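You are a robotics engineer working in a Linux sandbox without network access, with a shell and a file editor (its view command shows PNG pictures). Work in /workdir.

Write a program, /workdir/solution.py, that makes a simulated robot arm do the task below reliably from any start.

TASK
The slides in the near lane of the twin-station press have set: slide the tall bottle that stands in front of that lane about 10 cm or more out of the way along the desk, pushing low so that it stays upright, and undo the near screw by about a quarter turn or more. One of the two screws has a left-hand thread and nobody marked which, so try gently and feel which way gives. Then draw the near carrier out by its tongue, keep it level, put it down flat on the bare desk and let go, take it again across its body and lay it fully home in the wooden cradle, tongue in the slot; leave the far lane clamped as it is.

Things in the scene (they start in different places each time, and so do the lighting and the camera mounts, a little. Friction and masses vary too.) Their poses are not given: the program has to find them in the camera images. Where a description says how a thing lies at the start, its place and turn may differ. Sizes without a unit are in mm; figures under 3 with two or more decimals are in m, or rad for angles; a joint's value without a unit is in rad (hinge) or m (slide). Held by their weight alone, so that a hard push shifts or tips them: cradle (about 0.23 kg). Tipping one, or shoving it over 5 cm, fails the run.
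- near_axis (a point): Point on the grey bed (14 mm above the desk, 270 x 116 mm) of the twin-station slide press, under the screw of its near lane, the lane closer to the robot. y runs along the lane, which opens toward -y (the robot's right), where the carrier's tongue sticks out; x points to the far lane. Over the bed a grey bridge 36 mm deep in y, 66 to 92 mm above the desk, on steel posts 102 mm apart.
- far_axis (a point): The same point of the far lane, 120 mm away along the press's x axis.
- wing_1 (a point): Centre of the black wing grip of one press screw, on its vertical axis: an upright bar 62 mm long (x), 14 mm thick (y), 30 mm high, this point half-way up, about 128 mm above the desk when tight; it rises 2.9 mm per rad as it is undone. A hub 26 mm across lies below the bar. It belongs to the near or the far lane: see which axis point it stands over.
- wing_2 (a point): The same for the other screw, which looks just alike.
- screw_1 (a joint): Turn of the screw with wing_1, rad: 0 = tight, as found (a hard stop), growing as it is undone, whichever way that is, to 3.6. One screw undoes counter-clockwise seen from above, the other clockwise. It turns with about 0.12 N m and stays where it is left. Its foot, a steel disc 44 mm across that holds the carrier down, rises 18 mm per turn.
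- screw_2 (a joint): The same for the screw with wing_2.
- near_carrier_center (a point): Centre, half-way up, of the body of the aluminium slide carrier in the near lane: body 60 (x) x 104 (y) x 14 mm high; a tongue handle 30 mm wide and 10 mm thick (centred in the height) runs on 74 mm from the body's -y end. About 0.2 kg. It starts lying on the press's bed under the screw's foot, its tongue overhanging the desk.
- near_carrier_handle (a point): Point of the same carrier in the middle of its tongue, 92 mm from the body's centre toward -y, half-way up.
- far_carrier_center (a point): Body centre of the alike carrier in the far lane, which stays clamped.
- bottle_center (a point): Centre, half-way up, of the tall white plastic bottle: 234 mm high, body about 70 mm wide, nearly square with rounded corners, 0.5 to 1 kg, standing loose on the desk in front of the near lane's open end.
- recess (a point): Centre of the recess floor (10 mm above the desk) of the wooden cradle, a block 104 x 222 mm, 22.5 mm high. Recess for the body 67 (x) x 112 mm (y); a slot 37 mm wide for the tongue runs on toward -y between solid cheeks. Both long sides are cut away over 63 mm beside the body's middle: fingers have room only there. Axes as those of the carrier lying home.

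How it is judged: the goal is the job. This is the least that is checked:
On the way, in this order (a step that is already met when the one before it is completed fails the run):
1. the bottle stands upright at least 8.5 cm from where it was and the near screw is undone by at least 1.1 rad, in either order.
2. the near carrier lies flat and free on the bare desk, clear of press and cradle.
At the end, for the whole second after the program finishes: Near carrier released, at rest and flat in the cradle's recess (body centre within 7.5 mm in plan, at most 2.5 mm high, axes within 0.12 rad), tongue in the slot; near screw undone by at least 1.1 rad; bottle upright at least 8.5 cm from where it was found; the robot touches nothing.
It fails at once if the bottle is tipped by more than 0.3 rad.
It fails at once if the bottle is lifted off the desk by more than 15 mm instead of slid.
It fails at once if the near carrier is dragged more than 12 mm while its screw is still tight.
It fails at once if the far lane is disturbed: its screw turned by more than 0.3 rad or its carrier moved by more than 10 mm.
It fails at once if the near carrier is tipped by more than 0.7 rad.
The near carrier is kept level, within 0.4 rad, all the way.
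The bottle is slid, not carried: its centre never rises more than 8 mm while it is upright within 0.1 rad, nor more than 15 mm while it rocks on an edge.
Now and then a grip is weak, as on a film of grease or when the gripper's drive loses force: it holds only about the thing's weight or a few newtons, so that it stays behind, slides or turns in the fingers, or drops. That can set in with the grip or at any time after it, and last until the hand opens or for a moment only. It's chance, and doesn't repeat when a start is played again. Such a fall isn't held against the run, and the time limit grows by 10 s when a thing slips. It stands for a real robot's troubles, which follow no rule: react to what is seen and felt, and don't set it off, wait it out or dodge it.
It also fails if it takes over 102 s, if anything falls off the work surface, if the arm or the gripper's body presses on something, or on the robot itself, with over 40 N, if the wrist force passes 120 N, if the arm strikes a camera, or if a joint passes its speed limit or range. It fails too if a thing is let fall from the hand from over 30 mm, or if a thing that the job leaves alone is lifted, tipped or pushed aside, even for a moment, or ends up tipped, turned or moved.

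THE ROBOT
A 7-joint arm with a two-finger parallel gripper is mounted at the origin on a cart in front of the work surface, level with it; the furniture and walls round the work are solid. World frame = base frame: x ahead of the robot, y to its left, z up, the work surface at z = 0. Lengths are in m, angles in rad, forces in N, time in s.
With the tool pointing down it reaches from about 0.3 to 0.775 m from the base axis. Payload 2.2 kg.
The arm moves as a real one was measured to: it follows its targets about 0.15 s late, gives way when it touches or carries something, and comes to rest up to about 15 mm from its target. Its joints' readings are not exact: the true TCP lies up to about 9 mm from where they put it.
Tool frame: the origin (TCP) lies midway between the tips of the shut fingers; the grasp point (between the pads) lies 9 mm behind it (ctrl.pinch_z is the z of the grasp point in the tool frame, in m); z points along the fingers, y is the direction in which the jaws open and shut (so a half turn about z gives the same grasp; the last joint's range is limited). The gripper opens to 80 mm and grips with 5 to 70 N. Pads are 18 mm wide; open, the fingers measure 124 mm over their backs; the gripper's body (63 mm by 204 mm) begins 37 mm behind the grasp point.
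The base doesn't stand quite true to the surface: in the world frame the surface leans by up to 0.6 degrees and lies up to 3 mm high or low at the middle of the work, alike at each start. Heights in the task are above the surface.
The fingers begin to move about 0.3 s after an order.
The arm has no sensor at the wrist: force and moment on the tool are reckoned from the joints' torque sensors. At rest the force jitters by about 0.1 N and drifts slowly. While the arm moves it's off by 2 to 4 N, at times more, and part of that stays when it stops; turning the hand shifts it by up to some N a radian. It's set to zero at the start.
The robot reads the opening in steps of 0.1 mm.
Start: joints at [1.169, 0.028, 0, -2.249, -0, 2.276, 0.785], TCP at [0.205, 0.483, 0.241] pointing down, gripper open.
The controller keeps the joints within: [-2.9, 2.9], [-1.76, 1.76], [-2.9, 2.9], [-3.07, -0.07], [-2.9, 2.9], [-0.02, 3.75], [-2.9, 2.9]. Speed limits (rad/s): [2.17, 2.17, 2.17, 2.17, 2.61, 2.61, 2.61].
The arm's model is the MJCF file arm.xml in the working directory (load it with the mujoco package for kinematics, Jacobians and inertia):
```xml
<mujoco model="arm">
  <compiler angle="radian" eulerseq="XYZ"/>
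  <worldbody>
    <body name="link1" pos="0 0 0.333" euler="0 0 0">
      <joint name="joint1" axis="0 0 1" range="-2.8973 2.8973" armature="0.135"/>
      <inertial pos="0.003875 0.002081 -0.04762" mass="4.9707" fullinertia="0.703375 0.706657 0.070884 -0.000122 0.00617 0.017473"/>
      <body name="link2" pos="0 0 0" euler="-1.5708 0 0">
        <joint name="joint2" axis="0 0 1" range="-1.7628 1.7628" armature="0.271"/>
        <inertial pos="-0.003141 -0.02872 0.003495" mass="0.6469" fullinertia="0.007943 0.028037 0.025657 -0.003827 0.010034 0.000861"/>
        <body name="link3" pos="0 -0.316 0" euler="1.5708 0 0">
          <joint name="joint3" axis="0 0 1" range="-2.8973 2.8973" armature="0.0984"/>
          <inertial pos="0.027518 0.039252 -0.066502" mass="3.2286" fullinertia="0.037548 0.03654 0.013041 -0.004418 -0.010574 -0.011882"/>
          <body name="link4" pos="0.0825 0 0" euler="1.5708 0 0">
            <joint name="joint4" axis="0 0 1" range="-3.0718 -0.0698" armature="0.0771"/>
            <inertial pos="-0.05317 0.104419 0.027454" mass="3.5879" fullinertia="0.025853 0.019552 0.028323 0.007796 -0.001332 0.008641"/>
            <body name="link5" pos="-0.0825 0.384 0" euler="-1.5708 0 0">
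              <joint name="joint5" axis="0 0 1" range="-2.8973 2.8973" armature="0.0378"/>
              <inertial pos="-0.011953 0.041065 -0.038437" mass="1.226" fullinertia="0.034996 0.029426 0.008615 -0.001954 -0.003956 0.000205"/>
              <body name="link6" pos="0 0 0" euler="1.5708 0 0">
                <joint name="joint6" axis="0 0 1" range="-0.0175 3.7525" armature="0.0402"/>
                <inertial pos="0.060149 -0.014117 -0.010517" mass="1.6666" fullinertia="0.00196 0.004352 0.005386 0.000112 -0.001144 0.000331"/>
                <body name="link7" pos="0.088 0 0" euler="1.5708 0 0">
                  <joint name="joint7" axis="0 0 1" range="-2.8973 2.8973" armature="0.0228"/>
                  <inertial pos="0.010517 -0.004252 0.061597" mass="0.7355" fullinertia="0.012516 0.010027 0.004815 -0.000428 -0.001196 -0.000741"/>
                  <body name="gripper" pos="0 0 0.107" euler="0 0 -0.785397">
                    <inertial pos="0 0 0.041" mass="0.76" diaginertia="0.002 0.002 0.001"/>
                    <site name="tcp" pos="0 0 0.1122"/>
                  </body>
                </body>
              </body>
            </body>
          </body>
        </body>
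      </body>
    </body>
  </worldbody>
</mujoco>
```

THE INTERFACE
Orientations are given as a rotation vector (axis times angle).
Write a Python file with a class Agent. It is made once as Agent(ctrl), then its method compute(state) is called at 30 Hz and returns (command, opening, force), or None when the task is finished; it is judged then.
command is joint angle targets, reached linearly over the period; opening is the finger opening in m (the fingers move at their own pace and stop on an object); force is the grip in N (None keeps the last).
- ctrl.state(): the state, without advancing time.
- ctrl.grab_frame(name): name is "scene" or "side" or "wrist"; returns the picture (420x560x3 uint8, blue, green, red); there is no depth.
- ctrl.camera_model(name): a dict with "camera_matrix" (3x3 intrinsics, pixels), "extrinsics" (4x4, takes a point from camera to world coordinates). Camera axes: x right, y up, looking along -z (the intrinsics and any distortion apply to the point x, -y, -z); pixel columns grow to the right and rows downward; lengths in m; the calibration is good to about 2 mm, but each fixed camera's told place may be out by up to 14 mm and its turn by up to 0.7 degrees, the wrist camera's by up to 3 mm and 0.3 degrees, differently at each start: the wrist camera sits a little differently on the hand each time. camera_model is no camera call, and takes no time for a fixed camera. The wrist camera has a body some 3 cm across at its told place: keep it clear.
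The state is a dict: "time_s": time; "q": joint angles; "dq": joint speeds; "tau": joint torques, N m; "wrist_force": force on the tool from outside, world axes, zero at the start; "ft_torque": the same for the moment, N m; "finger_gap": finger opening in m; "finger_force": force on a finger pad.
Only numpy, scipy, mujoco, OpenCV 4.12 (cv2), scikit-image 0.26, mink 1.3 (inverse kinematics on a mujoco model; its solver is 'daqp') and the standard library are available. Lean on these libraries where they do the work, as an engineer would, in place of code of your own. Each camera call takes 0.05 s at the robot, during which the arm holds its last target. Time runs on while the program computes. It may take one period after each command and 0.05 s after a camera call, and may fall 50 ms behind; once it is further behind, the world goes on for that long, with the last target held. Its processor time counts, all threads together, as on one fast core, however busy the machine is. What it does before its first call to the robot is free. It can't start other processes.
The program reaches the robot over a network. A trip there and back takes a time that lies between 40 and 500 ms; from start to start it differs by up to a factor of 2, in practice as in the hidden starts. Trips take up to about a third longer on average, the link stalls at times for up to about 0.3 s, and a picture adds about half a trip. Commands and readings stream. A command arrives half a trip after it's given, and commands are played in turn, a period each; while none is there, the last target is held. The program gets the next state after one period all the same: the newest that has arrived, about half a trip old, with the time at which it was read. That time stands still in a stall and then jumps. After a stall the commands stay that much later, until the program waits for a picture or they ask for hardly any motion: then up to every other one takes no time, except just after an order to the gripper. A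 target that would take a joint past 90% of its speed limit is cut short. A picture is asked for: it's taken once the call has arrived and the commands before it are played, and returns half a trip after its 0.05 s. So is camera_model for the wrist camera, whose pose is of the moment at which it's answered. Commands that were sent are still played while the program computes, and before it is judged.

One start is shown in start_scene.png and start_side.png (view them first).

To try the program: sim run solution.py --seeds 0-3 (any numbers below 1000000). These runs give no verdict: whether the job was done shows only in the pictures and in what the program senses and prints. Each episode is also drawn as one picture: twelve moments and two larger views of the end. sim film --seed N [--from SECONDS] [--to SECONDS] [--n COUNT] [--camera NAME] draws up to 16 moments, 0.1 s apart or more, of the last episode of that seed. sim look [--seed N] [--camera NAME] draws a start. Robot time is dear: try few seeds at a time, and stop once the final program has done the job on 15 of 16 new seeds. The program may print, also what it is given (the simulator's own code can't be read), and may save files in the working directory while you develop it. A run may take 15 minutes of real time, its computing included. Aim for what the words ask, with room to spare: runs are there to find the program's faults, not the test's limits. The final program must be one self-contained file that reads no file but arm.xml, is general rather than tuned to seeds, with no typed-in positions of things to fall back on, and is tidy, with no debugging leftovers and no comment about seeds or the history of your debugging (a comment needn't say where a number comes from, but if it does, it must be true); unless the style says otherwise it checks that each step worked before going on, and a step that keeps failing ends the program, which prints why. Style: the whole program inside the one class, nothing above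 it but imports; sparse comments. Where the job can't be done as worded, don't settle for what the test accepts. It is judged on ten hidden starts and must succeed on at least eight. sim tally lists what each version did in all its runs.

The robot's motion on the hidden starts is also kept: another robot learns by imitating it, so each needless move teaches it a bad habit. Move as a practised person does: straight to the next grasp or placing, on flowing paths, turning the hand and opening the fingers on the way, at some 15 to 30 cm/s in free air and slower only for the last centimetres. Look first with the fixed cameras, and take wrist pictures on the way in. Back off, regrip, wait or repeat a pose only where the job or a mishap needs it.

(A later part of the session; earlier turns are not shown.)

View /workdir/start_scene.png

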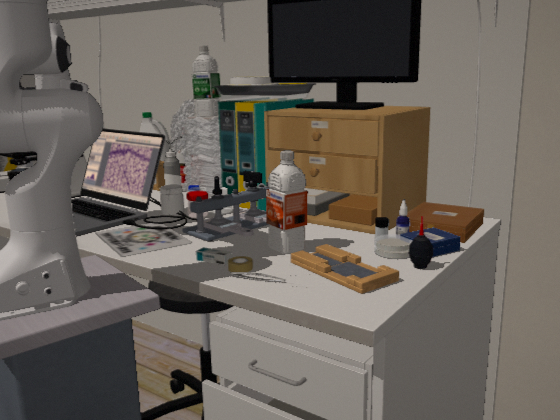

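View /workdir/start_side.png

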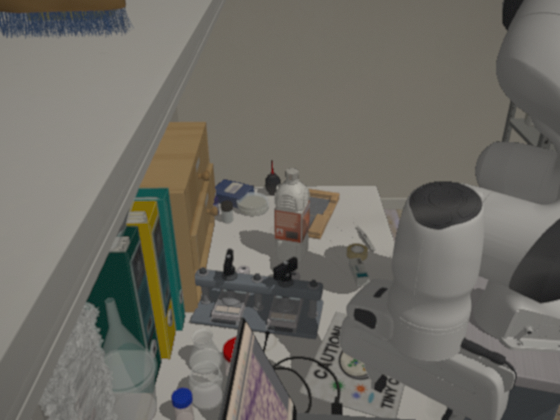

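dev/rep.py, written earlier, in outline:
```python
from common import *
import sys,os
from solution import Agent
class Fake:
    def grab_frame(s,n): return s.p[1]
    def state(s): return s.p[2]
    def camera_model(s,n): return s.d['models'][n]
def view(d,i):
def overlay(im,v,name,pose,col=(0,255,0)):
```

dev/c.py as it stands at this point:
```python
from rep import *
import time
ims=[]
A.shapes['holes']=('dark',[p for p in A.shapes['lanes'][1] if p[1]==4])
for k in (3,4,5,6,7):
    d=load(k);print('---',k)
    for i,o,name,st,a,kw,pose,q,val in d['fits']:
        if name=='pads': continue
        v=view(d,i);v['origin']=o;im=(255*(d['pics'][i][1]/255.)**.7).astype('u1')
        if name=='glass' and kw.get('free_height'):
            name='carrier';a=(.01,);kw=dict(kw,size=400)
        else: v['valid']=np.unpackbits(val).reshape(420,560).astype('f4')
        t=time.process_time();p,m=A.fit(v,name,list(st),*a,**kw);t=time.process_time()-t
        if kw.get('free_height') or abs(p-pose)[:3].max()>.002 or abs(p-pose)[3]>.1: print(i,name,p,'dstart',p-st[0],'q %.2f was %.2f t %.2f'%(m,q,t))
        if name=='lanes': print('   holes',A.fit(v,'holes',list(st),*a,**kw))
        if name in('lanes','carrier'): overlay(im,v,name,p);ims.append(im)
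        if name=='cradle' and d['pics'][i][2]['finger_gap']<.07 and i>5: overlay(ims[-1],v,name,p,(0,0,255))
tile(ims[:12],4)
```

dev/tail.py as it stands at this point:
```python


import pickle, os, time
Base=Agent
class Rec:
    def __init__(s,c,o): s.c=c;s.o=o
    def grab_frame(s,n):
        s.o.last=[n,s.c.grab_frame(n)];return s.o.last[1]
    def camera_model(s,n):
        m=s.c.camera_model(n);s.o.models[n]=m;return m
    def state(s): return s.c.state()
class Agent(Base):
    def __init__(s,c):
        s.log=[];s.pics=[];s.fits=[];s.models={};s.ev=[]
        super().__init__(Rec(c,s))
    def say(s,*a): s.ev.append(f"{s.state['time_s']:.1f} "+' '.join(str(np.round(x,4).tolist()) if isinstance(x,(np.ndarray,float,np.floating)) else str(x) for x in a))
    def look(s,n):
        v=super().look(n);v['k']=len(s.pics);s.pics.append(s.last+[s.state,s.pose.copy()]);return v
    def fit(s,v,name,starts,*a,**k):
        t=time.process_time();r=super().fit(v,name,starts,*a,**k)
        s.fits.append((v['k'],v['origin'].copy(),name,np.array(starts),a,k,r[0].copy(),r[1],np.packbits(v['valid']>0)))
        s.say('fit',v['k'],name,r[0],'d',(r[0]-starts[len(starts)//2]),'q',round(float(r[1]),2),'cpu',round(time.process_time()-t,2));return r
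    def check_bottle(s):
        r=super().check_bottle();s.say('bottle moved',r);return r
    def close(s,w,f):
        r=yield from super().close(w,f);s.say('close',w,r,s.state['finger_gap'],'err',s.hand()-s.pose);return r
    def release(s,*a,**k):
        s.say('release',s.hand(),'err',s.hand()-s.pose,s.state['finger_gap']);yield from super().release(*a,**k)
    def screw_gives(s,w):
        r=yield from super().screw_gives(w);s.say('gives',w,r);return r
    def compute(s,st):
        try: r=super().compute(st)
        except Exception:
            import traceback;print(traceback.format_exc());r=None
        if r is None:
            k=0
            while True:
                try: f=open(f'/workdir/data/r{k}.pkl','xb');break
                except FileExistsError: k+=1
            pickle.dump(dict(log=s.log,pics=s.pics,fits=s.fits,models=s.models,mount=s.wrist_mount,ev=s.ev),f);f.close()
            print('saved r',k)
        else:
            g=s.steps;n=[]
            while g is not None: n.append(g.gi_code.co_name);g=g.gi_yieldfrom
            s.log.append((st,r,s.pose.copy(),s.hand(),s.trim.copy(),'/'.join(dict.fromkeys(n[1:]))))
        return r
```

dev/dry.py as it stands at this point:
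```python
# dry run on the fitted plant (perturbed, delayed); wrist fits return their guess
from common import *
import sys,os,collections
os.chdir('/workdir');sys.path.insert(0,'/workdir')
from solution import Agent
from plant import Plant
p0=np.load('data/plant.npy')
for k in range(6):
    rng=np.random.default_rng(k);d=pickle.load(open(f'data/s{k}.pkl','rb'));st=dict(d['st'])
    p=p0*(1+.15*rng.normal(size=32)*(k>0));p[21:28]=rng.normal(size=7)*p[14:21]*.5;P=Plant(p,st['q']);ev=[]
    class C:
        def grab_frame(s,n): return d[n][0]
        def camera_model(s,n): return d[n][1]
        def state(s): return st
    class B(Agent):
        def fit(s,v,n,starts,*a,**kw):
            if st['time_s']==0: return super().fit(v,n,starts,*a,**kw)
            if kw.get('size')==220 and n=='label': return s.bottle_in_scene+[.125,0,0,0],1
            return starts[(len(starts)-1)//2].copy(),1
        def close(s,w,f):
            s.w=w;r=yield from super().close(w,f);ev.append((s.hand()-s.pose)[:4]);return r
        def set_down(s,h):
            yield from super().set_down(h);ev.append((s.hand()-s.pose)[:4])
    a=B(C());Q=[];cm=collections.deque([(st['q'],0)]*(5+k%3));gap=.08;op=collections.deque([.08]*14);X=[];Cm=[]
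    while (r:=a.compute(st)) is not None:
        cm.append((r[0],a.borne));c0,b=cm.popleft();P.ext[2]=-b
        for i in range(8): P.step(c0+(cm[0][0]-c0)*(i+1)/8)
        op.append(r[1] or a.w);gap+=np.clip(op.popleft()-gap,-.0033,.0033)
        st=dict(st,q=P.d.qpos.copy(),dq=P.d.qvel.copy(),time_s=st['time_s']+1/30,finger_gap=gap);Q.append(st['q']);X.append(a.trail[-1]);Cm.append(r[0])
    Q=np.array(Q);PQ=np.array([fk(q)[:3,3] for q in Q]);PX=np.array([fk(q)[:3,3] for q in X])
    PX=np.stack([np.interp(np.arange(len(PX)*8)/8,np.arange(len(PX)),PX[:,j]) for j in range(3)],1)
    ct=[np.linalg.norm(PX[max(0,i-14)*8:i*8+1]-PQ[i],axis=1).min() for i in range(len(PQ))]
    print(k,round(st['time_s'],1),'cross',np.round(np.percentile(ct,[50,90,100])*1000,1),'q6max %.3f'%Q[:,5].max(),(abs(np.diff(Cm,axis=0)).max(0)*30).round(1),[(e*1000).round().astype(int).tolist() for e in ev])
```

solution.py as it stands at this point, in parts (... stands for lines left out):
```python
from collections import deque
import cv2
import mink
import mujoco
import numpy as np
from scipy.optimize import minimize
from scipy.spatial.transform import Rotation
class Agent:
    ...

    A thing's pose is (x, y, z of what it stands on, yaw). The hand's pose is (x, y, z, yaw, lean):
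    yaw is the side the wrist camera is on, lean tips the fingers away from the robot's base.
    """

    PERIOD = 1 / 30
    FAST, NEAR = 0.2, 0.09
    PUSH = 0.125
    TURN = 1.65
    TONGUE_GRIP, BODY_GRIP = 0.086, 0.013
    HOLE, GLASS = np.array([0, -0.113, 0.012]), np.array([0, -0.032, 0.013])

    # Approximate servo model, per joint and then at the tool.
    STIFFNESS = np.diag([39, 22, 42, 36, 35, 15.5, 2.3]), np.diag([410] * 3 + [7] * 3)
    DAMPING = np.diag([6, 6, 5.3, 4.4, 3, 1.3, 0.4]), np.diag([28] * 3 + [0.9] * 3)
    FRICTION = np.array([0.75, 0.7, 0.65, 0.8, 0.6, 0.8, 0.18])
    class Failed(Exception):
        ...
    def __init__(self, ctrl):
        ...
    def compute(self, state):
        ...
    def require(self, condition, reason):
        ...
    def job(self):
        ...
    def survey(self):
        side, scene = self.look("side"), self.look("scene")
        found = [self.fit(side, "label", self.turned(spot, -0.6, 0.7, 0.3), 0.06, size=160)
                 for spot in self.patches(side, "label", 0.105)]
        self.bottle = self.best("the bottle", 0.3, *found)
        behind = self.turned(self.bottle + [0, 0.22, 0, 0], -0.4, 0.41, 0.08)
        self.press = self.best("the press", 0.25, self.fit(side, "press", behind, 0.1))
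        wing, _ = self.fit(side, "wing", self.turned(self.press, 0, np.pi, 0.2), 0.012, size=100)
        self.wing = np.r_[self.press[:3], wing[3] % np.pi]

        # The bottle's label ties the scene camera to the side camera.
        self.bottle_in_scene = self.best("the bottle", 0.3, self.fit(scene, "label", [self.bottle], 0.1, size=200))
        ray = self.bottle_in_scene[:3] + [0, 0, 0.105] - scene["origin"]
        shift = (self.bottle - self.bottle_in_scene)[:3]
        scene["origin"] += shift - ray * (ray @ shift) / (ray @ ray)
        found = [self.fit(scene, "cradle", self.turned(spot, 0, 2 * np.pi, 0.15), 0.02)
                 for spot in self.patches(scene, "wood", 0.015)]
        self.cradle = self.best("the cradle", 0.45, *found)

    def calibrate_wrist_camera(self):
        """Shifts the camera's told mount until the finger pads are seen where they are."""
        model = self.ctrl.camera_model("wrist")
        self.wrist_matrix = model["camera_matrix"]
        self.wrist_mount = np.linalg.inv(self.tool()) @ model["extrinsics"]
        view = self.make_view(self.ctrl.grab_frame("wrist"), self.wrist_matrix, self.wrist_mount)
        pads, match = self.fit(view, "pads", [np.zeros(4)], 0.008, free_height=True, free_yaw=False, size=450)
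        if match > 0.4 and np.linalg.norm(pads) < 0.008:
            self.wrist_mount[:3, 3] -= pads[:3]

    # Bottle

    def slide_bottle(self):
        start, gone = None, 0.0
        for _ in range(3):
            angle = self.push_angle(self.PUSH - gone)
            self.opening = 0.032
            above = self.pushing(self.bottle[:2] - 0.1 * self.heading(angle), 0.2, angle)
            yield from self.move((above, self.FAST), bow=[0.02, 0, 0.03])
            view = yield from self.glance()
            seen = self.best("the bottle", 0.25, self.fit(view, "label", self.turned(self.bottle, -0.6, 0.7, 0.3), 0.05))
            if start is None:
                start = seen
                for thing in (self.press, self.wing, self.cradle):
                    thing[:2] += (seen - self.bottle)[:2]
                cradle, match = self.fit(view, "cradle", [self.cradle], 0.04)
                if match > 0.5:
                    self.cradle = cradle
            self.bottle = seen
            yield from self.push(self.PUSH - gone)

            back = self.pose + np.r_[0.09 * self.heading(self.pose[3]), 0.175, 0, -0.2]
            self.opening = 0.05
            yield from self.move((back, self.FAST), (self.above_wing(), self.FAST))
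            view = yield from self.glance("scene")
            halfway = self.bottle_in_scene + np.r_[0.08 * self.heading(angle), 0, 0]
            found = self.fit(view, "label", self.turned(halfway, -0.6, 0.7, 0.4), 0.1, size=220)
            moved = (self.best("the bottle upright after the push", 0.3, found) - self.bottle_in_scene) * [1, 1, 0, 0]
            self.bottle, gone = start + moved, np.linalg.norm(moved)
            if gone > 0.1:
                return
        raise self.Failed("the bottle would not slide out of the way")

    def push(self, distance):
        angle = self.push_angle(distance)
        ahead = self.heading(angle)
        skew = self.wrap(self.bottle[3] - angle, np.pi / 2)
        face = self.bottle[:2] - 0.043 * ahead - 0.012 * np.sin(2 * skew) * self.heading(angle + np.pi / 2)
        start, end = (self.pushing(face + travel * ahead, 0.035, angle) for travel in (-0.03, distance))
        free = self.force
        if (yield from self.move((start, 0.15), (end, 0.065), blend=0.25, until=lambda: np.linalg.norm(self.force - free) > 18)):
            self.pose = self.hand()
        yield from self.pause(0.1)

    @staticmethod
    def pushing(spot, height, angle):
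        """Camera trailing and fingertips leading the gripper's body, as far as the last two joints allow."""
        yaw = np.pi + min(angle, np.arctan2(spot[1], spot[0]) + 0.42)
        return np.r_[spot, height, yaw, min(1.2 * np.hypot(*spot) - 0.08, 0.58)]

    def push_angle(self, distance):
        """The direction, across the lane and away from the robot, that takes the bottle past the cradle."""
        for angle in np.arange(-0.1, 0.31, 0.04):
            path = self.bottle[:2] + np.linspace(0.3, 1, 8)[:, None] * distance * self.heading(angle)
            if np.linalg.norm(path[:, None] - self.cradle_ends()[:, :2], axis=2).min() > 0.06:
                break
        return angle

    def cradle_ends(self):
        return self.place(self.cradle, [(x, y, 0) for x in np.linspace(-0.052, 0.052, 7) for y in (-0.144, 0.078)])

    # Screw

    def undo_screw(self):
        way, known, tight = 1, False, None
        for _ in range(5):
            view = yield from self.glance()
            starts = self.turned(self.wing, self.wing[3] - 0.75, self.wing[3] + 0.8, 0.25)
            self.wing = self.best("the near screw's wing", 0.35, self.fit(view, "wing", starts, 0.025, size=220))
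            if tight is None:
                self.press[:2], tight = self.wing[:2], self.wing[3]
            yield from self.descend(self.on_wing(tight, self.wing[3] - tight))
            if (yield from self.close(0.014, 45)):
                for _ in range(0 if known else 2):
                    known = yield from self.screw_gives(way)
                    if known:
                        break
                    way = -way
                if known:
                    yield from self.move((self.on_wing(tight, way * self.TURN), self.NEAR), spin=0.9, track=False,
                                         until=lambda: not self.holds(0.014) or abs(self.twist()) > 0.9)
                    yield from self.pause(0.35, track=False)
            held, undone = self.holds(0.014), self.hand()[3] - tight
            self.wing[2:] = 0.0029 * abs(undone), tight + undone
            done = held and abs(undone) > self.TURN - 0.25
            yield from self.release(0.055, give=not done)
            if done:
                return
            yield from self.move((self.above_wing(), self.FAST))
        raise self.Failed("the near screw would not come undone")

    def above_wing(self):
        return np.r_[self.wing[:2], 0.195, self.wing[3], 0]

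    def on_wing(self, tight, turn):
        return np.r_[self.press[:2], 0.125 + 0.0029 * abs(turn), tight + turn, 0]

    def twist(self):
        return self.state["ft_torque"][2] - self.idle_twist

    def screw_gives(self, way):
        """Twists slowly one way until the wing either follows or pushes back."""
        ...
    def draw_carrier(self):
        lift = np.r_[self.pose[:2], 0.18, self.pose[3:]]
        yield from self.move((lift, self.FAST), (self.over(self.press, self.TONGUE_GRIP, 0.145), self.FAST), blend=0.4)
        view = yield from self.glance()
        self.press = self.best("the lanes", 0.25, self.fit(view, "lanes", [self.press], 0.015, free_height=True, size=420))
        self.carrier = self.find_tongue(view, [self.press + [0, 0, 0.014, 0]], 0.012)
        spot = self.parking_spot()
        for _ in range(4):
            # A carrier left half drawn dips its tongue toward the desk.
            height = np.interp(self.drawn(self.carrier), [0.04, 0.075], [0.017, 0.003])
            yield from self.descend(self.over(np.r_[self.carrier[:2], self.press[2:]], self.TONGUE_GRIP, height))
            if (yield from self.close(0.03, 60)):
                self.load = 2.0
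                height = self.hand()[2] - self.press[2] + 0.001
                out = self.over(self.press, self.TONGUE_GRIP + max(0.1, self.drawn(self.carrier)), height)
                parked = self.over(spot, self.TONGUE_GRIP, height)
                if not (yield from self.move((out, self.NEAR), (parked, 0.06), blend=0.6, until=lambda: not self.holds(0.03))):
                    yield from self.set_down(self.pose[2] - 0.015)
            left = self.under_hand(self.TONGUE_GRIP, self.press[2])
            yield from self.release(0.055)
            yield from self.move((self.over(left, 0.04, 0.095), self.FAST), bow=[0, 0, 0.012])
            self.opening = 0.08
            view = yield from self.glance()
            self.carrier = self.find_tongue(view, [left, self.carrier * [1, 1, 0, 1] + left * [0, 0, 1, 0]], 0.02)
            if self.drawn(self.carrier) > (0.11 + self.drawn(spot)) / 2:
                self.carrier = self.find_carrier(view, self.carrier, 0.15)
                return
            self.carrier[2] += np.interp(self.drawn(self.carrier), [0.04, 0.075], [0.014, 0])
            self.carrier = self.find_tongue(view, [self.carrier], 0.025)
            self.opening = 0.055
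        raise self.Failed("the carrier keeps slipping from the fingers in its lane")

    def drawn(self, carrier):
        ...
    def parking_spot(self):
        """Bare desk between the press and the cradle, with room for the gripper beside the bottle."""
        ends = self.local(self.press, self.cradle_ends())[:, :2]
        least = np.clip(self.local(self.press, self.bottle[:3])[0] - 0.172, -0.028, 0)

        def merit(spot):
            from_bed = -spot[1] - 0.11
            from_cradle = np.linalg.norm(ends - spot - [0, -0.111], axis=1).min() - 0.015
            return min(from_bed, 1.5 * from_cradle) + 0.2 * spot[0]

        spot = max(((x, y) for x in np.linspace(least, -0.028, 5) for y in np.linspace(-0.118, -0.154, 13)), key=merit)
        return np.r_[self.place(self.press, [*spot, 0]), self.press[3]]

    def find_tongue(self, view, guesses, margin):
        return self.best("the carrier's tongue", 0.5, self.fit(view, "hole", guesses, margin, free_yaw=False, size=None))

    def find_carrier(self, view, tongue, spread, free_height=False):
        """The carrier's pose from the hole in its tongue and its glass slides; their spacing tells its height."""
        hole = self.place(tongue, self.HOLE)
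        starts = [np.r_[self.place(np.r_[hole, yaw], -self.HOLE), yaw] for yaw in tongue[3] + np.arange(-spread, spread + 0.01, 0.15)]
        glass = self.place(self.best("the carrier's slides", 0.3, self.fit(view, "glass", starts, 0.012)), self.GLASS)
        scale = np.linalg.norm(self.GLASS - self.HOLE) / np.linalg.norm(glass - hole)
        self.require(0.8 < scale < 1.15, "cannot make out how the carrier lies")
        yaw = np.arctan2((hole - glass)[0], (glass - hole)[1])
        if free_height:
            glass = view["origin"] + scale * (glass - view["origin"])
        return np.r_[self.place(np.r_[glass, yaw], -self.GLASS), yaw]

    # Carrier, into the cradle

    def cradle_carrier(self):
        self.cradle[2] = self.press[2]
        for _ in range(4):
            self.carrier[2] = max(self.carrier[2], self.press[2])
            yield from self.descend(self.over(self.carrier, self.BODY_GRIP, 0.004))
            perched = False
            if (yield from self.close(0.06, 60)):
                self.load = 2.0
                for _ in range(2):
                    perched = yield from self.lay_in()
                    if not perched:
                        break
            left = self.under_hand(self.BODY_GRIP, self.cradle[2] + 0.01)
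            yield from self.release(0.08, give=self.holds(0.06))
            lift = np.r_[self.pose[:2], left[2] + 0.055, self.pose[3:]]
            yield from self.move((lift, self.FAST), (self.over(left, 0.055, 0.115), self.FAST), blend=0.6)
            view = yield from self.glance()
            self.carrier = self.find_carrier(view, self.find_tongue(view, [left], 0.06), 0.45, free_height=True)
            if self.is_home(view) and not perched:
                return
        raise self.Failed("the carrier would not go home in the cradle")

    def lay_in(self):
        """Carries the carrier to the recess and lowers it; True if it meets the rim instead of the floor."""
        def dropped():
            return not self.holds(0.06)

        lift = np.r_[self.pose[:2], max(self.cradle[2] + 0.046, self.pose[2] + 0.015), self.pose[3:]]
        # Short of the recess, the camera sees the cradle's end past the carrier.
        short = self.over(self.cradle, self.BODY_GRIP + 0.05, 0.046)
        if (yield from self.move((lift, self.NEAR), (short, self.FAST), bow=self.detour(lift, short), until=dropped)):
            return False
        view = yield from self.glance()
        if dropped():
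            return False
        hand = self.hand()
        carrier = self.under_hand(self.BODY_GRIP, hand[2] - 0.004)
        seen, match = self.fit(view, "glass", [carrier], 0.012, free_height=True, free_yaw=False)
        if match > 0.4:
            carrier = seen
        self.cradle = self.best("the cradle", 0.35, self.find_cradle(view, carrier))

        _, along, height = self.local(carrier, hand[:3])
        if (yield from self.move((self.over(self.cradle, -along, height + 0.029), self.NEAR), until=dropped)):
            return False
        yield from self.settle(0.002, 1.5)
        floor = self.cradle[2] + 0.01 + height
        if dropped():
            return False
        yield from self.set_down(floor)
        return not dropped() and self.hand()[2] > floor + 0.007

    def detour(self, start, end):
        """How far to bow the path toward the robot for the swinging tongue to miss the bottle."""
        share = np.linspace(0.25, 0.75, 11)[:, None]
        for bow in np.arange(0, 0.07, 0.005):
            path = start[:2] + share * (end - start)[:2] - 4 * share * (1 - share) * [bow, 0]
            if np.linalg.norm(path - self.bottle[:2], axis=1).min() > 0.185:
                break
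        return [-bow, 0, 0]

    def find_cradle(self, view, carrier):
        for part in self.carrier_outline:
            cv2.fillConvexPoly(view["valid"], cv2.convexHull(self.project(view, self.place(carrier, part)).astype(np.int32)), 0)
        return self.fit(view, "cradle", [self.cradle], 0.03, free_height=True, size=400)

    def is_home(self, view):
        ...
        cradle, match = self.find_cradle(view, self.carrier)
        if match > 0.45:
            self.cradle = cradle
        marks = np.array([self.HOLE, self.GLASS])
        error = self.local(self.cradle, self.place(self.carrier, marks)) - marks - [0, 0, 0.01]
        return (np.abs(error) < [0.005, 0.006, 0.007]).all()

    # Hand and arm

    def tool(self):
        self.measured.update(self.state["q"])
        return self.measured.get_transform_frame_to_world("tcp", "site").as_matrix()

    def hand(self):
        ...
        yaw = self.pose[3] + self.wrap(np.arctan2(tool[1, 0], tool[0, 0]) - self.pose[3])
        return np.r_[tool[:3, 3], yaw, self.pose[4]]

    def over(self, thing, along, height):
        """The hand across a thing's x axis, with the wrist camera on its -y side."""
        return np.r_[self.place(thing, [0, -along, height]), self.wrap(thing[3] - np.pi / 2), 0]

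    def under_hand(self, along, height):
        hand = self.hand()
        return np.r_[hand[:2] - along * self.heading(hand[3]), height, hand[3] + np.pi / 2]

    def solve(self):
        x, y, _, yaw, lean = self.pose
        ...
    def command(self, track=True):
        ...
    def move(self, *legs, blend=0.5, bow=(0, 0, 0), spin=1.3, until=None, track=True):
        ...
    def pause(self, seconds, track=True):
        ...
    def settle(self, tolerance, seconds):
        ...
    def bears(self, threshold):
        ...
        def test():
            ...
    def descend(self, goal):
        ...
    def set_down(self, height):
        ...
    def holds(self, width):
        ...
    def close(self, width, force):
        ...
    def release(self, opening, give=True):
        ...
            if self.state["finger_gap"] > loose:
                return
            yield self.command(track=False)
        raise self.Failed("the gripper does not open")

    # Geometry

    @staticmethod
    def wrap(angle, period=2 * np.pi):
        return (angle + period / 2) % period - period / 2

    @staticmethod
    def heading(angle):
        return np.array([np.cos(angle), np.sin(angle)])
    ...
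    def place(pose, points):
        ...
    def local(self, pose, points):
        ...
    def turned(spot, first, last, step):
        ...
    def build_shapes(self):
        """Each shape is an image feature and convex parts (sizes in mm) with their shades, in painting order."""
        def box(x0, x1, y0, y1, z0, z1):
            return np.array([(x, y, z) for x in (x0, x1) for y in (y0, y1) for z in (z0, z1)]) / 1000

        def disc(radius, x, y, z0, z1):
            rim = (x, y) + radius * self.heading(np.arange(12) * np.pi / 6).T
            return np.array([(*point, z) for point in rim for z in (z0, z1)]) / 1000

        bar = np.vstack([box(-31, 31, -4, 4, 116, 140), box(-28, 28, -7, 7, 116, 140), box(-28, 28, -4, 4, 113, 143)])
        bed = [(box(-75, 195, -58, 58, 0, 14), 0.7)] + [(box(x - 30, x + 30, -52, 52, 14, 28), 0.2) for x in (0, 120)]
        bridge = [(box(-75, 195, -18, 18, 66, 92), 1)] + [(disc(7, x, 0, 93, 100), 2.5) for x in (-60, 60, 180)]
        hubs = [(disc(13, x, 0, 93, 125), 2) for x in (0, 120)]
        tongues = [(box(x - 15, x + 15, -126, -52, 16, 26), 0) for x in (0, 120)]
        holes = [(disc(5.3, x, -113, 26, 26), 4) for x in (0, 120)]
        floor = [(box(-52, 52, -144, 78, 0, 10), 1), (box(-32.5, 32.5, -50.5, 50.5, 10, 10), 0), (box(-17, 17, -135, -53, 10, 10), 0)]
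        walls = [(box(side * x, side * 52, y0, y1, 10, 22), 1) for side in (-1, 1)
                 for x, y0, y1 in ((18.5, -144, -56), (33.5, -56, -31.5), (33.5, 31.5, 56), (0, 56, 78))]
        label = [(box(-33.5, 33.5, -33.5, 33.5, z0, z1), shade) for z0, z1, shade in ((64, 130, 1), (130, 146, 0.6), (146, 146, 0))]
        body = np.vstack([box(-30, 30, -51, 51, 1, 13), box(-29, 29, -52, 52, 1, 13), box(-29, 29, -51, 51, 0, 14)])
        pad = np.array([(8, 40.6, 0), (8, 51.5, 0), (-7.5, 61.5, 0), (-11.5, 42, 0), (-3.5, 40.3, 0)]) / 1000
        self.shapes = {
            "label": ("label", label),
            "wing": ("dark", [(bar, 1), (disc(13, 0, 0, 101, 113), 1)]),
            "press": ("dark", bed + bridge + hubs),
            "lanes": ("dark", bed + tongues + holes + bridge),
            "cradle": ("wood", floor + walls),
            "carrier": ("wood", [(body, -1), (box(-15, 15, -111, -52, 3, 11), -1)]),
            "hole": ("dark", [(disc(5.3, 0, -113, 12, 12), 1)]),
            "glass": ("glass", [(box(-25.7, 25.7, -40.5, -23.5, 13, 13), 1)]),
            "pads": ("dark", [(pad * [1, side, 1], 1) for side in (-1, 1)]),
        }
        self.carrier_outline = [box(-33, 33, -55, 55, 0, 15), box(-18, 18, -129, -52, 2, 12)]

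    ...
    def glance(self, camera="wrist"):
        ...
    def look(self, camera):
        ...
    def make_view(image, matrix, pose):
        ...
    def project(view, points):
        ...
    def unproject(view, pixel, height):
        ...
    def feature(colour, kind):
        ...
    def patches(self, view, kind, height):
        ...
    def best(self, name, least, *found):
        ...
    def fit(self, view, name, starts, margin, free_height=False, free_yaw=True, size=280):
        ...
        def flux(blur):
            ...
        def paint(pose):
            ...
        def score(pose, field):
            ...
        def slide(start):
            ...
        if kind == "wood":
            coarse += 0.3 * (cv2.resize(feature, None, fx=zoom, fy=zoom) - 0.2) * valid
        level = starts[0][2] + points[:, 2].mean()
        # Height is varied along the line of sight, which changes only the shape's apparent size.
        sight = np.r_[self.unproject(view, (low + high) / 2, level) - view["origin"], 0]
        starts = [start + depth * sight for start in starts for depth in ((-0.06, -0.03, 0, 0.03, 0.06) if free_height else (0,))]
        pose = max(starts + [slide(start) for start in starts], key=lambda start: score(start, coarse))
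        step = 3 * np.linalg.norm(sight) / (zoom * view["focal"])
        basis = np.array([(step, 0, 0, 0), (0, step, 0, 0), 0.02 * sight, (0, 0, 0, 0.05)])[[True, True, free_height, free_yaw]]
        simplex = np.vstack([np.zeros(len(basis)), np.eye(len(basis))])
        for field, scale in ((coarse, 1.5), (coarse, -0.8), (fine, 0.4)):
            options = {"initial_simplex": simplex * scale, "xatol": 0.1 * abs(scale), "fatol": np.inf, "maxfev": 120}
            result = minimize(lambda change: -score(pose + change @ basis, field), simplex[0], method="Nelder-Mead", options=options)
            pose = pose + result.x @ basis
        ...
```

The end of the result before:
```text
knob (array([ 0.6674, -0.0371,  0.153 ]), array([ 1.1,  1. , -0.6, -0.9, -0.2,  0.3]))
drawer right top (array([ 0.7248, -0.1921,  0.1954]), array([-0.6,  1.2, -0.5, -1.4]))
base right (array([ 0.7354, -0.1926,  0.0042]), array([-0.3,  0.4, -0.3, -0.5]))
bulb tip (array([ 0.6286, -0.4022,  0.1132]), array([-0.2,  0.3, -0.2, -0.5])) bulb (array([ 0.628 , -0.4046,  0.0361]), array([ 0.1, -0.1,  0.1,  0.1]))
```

```bash
cd /workdir; python - <<'E'
s=open('solution.py').read()
def rep(a,b):
    global s
    assert s.count(a)==1,a
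    s=s.replace(a,b)
def span(a,b,new):
    global s
    i=s.index(a);j=s.index(b,i);s=s[:i]+new+s[j:]
rep("    PUSH = 0.125\n","")
rep("0.086, 0.013","0.086, 0.015")
span("        # The bottle's label ties","        found = [self.fit(scene",'''        self.bottle_in_scene = self.best("the bottle", 0.3, self.fit(scene, "label", [self.bottle], 0.1, size=200))
        self.anchor(scene, self.bottle)
''')
rep('''    def calibrate_wrist_camera(self):''','''    def anchor(self, scene, bottle):
        """Shifts the scene camera so that it sees the bottle's starting place where another camera did."""
        ray = self.bottle_in_scene[:3] + [0, 0, 0.105] - scene["origin"]
        shift = (bottle - self.bottle_in_scene)[:3]
        scene["origin"] += shift - ray * (ray @ shift) / (ray @ ray)

    def calibrate_wrist_camera(self):''')
span("    def slide_bottle","        ahead = self.heading(angle)\n        skew",'''    def slide_bottle(self):
        start = None
        for _ in range(3):
            angle, _ = self.plan_push(0.12)
            self.opening = 0.032
            above = self.pushing(self.bottle[:2] - 0.1 * self.heading(angle), 0.2, angle)
            yield from self.move((above, self.FAST), bow=[0.02, 0, 0.03])
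            view = yield from self.glance()
            seen = self.best("the bottle", 0.25, self.fit(view, "label", self.turned(self.bottle, -0.75, 0.8, 0.1), 0.05))
            least = 0.12 if start is None else 0.03
            if start is None:
                start = seen
                for thing in (self.press, self.wing, self.cradle):
                    thing[:2] += (seen - self.bottle)[:2]
                cradle, match = self.fit(view, "cradle", [self.cradle], 0.04)
                if match > 0.5:
                    self.cradle = cradle
            self.bottle = seen
            angle, distance = self.plan_push(least)
            yield from self.push(angle, distance)

            back = self.pose + np.r_[0.09 * self.heading(self.pose[3]), 0.175, 0, -0.2]
            self.opening = 0.05
            yield from self.move((back, self.FAST), (self.above_wing(), self.FAST))
            view = yield from self.glance("scene")
            self.anchor(view, start)
            midway = seen + np.r_[0.6 * distance * self.heading(angle), 0, 0]
            found = self.fit(view, "label", self.turned(midway, -0.6, 0.7, 0.3), 0.1, size=220)
            self.bottle = self.best("the bottle upright after the push", 0.3, found)
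            if np.linalg.norm((self.bottle - start)[:2]) > 0.1:
                return
        raise self.Failed("the bottle would not slide out of the way")

    def plan_push(self, least):
        """Direction and length of a push that frees the lane, veering from the press as far as the cradle allows."""
        across = 0.158 - self.local(self.press, self.bottle[:3])[0]
        for angle in np.arange(-0.26, 0.31, 0.04):
            distance = np.clip(across / np.cos(angle - self.press[3]), least, 0.15)
            path = self.bottle[:2] + np.linspace(0.3, 1, 8)[:, None] * distance * self.heading(angle)
            if np.linalg.norm(path[:, None] - self.cradle_ends()[:, :2], axis=2).min() > 0.06 - 0.12 * min(angle, 0):
                break
        return angle, distance

    def push(self, angle, distance):
''')
span("    def push_angle","    def cradle_ends","")
span('''    @staticmethod
    def pushing''',"    def cradle_ends",'''    def pushing(self, spot, height, angle):
        """Camera trailing and fingertips leading the gripper's body, as far as the last two joints allow."""
        return np.r_[spot, height, min(np.pi + angle, self.yaw_limit(spot)), min(1.2 * np.hypot(*spot) - 0.08, 0.58)]

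''')
span("    def undo_screw","    def above_wing",'''    def undo_screw(self):
        view = yield from self.glance()
        starts = self.turned(self.press, self.press[3] - 0.05, self.press[3] + 0.06, 0.05)
        self.press = self.best("the press's bridge", 0.35, self.fit(view, "bolts", starts, 0.025, free_height=True, size=360))
        self.wing[:3] = self.press[:3]
        tight = None
        for attempt in range(5):
            starts = self.turned(self.wing, self.wing[3] - 0.75, self.wing[3] + 0.8, 0.15)
            self.wing[3] = self.best("the near screw's wing", 0.35, self.fit(view, "wing", starts, 0.01, size=220))[3]
            tight = self.wing[3] if tight is None else tight
            undone = self.wing[3] - tight
            way = np.sign(undone) if abs(undone) > 0.2 else 0
            yield from self.descend(self.on_wing(tight, undone))
            if (yield from self.close(0.014, 45)):
                for trial in (-1) ** attempt * np.array([1, -1]):
                    if not way and (yield from self.screw_gives(trial)):
                        way = trial
                if way:
                    yield from self.move((self.on_wing(tight, way * self.TURN), self.NEAR), spin=0.9, track=False,
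                                         until=lambda: not self.holds(0.014) or abs(self.twist()) > 0.9)
                    yield from self.pause(0.35, track=False)
            undone = self.hand()[3] - tight
            done = self.holds(0.014) and abs(self.pose[3] - tight) > 1.45 and abs(undone) > 1.25
            yield from self.release(0.055, give=not done)
            if done:
                return
            if tight + undone > self.yaw_limit(self.press) - 0.1:
                tight -= np.pi
            self.wing[2:] = self.press[2] + 0.0029 * abs(undone), tight + undone
            yield from self.move((self.raised(0.18), self.FAST), (self.above_wing(), self.FAST))
            view = yield from self.glance()
        raise self.Failed("the near screw would not come undone")

''')
rep("np.r_[self.press[:2], 0.125 + 0.0029 * abs(turn), tight + turn, 0]","np.r_[self.press[:3] + [0, 0, 0.122 + 0.0029 * abs(turn)], min(tight + turn, self.yaw_limit(self.press)), 0]")
rep("> 0.07:","> 0.08:")
span("        lift = np.r_[self.pose[:2], 0.18","        self.carrier = self.find_tongue(view, [self.press",'''        above = self.over(self.press, self.TONGUE_GRIP, 0.145)
        yield from self.move((self.raised(0.18), self.FAST), (above, self.FAST), blend=0.4)
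        view = yield from self.glance()
''')
rep("[self.press + [0, 0, 0.014, 0]], 0.012)","[self.press + [0, 0, 0.014, 0]], 0.018)")
rep("[0.017, 0.003]","[0.0175, 0.005]")
rep("                self.carrier = self.find_carrier(view, self.carrier, 0.15)\n","                self.carrier[3] = left[3]\n")
rep("- 0.172, -0.028, 0)","- 0.175, -0.028, 0)")
span("    def find_carrier","    # Carrier, into","")
span("    def cradle_carrier","    def detour",'''    def cradle_carrier(self):
        self.cradle[2] = self.press[2]
        for _ in range(5):
            yield from self.descend(self.over(self.carrier, self.BODY_GRIP, 0.005))
            seated = False
            if (yield from self.close(0.06, 60)):
                self.load = 2.0
                seated = yield from self.lay_in()
            held = self.holds(0.06)
            left = self.under_hand(self.BODY_GRIP, self.cradle[2] + 0.01)
            yield from self.release(0.08, give=held)
            lift = self.raised(max(self.pose[2], left[2] + 0.055))
            yield from self.move((lift, self.FAST), (self.over(left, 0.055, 0.115), self.FAST), blend=0.6)
            view = yield from self.glance()
            self.carrier = self.find_tongue(view, [left], 0.025 if held else 0.06)
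            if not held:
                self.carrier = self.find_fallen(view, self.carrier)
            elif not seated:
                self.carrier[2] += 0.005
            if self.is_home(view, 0.0055 if seated else 0.0042):
                return
        raise self.Failed("the carrier would not go home in the cradle")

    def lay_in(self):
        """Carries the carrier to the recess and lowers it; True if it is felt to reach the floor."""
        def dropped():
            return not self.holds(0.06)

        lift = self.raised(max(self.cradle[2] + 0.05, self.pose[2] + 0.03))
        # Short of the recess, the camera sees the cradle's end past the carrier.
        short = self.over(self.cradle, self.BODY_GRIP + 0.05, lift[2] - self.cradle[2])
        if (yield from self.move((lift, self.NEAR), (short, self.FAST), blend=0.4, bow=self.detour(lift, short), until=dropped)):
            return False
        view = yield from self.glance()
        if dropped():
            return False
        hand = self.hand()
        carrier = self.under_hand(self.BODY_GRIP, hand[2] - 0.003)
        seen, match = self.fit(view, "carrier", [carrier], 0.01, free_height=True, free_yaw=False, size=400)
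        if match > 0.25:
            carrier = seen
        self.find_cradle(view, carrier)

        _, along, height = self.local(carrier, hand[:3])
        if (yield from self.move((self.over(self.cradle, -along, max(height, 0.002) + 0.032), self.NEAR), until=dropped)):
            return False
        yield from self.settle(0.002, 1.5)
        if dropped():
            return False
        floor = self.cradle[2] + 0.01 + height
        yield from self.set_down(floor)
        return not dropped() and self.hand()[2] < floor + 0.005

''')
span("        return self.fit(view, \"cradle\", [self.cradle], 0.03","    # Hand and arm",'''        cradle, match = self.fit(view, "cradle", [self.cradle], 0.03, free_height=True, size=400)
        if match > 0.4:
            self.cradle = cradle

    def find_fallen(self, view, tongue):
        """A fallen carrier's pose from the hole in its tongue and its slides, whose spacing tells its height."""
        hole = self.place(tongue, self.HOLE)
        starts = [np.r_[self.place(start, -self.HOLE), start[3]] for start in self.turned(hole, tongue[3] - 0.6, tongue[3] + 0.61, 0.1)]
        slides, match = self.fit(view, "glass", starts, 0.012)
        glass = self.place(slides if match > 0.3 else tongue, self.GLASS)
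        yaw = np.arctan2((hole - glass)[0], (glass - hole)[1])
        scale = np.linalg.norm(self.GLASS - self.HOLE) / np.linalg.norm(glass - hole)
        height = tongue[2] + (1 - scale) * (view["origin"] - hole)[2]
        ends = self.local(self.cradle, self.place(np.r_[hole, yaw], [(0, y, 0) for y in (0, 0.08, 0.15)]))
        on_cradle = (np.abs(ends[:, :2] - [0, -0.033]) < [0.075, 0.13]).all(axis=1).any()
        height = np.clip(height, self.cradle[2], self.cradle[2] + 0.0225 * on_cradle)
        hole = self.unproject(view, self.project(view, hole), height + self.HOLE[2])
        return np.r_[self.place(np.r_[hole, yaw], -self.HOLE), yaw]

    def is_home(self, view, tolerance):
        if np.linalg.norm((self.carrier - self.cradle)[:2]) < 0.1:
            self.find_cradle(view, self.carrier)
        marks = np.array([self.HOLE, self.GLASS])
        error = self.local(self.cradle, self.place(self.carrier, marks)) - marks - [0, 0, 0.01]
        return (np.abs(error) < [tolerance, tolerance, 0.008]).all()

''')
rep('''    def under_hand(self''','''    def raised(self, height):
        return np.r_[self.pose[:2], height, self.pose[3:]]

    @staticmethod
    def yaw_limit(spot):
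        return np.arctan2(spot[1], spot[0]) + 3.58

    def under_hand(self''')
span("        tongues = [","        floor = [",'''        bolts = [part for x in (-60, 60) for part in ((disc(11.5, x, 0, 92, 93.5), -0.5), (disc(8, x, 0, 93.5, 100), 1))]
''')
rep('''"lanes": ("dark", bed + tongues + holes + bridge)''','''"bolts": ("dark", bolts)''')
rep('''        step = 3 * np''','''        pose = max((pose, slide(pose)), key=lambda start: score(start, coarse))
        step = 3 * np''')
open('solution.py','w').write(s)
s=open('dev/tail.py').read()
rep("def is_home(s,v):\n        r=super().is_home(v)","def is_home(s,v,t):\n        r=super().is_home(v,t)")
s=s.replace("find_carrier","find_fallen").replace("push_angle","plan_push").replace("s.say('angle',r)","s.say('angle',np.array(r))").replace("s.say('gives',w,r)","s.say('gives',w,r,s.twist())")
open('dev/tail.py','w').write(s)
s=open('dev/dry.py').read()
rep("return s.bottle_in_scene+[.125,0,0,0],1","return s.bottle+[.125,0,0,0],1")
open('dev/dry.py','w').write(s)
E
sed -i "s/'INJECT'/'INJECT','angle','fit 8 '/" dev/sum.py
python dev/dry.py
cat > dev/c.py <<'E'
from rep import *
for k in (1,3,4,5,6,7):
    d=load(k);o=[]
    for i,og,name,st,a,kw,pose,q,val in d['fits']:
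        if name not in('label','wing','press') and not(name=='cradle' and i<4): continue
        v=view(d,i);v['origin']=og
        if i==3 and name=='label': st=A.turned(st[0],-.75,.8,.1)
        if i==5:
            y=d['fits'][1][6][3];print('  bolts',A.fit(v,'bolts',A.turned(st[0],y-.05,y+.06,.05),.025,free_height=True,size=360))
        p,m=A.fit(v,name,list(st),*a,**kw);o.append(f'{name} {m:.2f}/{q:.2f}')
    print(k,*o)
E
python dev/c.py
```

```text
0 33.9 cross [1.  1.6 2.9] q6max 3.652 [0.8 1.  0.1 0.5 0.1 1.  2. ] [[0, -1, 1, 5], [-1, 0, -1, -2], [-1, 0, 1, -3], [-1, -1, 1, 2], [0, 1, 3, -3]]
1 34.1 cross [0.8 2.2 3.5] q6max 3.652 [0.7 0.9 0.1 0.6 0.1 1.  2. ] [[0, 0, 0, 7], [-2, 0, -1, -4], [0, 0, 1, -2], [-1, -1, 1, 3], [0, 1, 2, -5]]
2 35.7 cross [1.9 4.4 6.6] q6max 3.641 [0.8 1.  0.1 0.6 0.1 1.  2. ] [[1, 0, -1, 0], [-2, 0, 0, 3], [-1, 2, 2, -12], [-2, -1, 3, 8], [0, 0, 2, 0]]
3 34.6 cross [1.2 2.8 7.3] q6max 3.642 [0.8 0.9 0.2 0.5 0.1 0.9 2. ] [[1, 0, 0, 6], [-1, 0, -1, 6], [0, 1, 1, -3], [-1, -1, 1, 2], [0, 1, 2, -3]]
4 35.4 cross [1.1 2.6 4.2] q6max 3.661 [0.8 1.  0.1 0.6 0.1 1.  2. ] [[0, -1, 1, 5], [0, 0, 0, 8], [-1, 2, 2, -8], [0, 0, 1, 7], [-1, 1, 4, -2]]
5 34.4 cross [1.2 2.2 5. ] q6max 3.653 [0.8 1.  0.1 0.6 0.1 0.9 2. ] [[0, -1, 0, 3], [-1, 1, -1, -2], [0, 1, 2, -3], [-1, -1, 0, 2], [-1, 0, 3, 1]]
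  bolts (array([0.4601, 0.1317, 0.0016, 0.1141]), np.float32(0.7217433))
1 label 0.70/0.70 press 0.55/0.55 wing 0.89/0.89 label 0.72/0.71 cradle 0.83/0.83 label 0.55/0.55 cradle 0.76/0.76 label 0.74/0.72 wing 0.83/0.84
  bolts (array([0.4509, 0.0895, 0.0017, 0.0365]), np.float32(0.6661139))
3 label 0.75/0.74 press 0.59/0.59 wing 0.87/0.86 label 0.71/0.73 cradle 0.25/0.18 cradle 0.79/0.78 label 0.50/0.50 cradle 0.59/0.59 label 0.73/0.73 wing 0.85/0.86
  bolts (array([0.4664, 0.0908, 0.0023, 0.0756]), np.float32(0.75687957))
4 label 0.72/0.72 press 0.47/0.47 wing 0.80/0.80 label 0.69/0.68 cradle 0.83/0.83 label 0.51/0.51 cradle 0.69/0.69 label 0.66/0.66 wing 0.79/0.79
  bolts (array([0.4571, 0.136 , 0.0016, 0.0743]), np.float32(0.74555594))
5 label 0.65/0.65 press 0.53/0.53 wing 0.82/0.82 label 0.73/0.72 cradle 0.71/0.71 label 0.49/0.49 cradle 0.63/0.63 label 0.77/0.78 wing 0.84/0.84
  bolts (array([ 0.4686,  0.0934,  0.0021, -0.0491]), np.float32(0.70714045))
6 label 0.66/0.66 press 0.48/0.48 wing 0.70/0.71 label 0.67/0.67 cradle 0.85/0.85 label 0.51/0.51 cradle 0.75/0.73 label 0.65/0.65 wing 0.87/0.88
  bolts (array([ 0.4529,  0.1133,  0.0019, -0.0738]), np.float32(0.7511566))
7 label 0.68/0.68 press 0.54/0.53 wing 0.86/0.86 label 0.74/0.72 cradle 0.84/0.84 label 0.39/0.46 cradle 0.75/0.73 label 0.74/0.72 wing 0.81/0.81
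```

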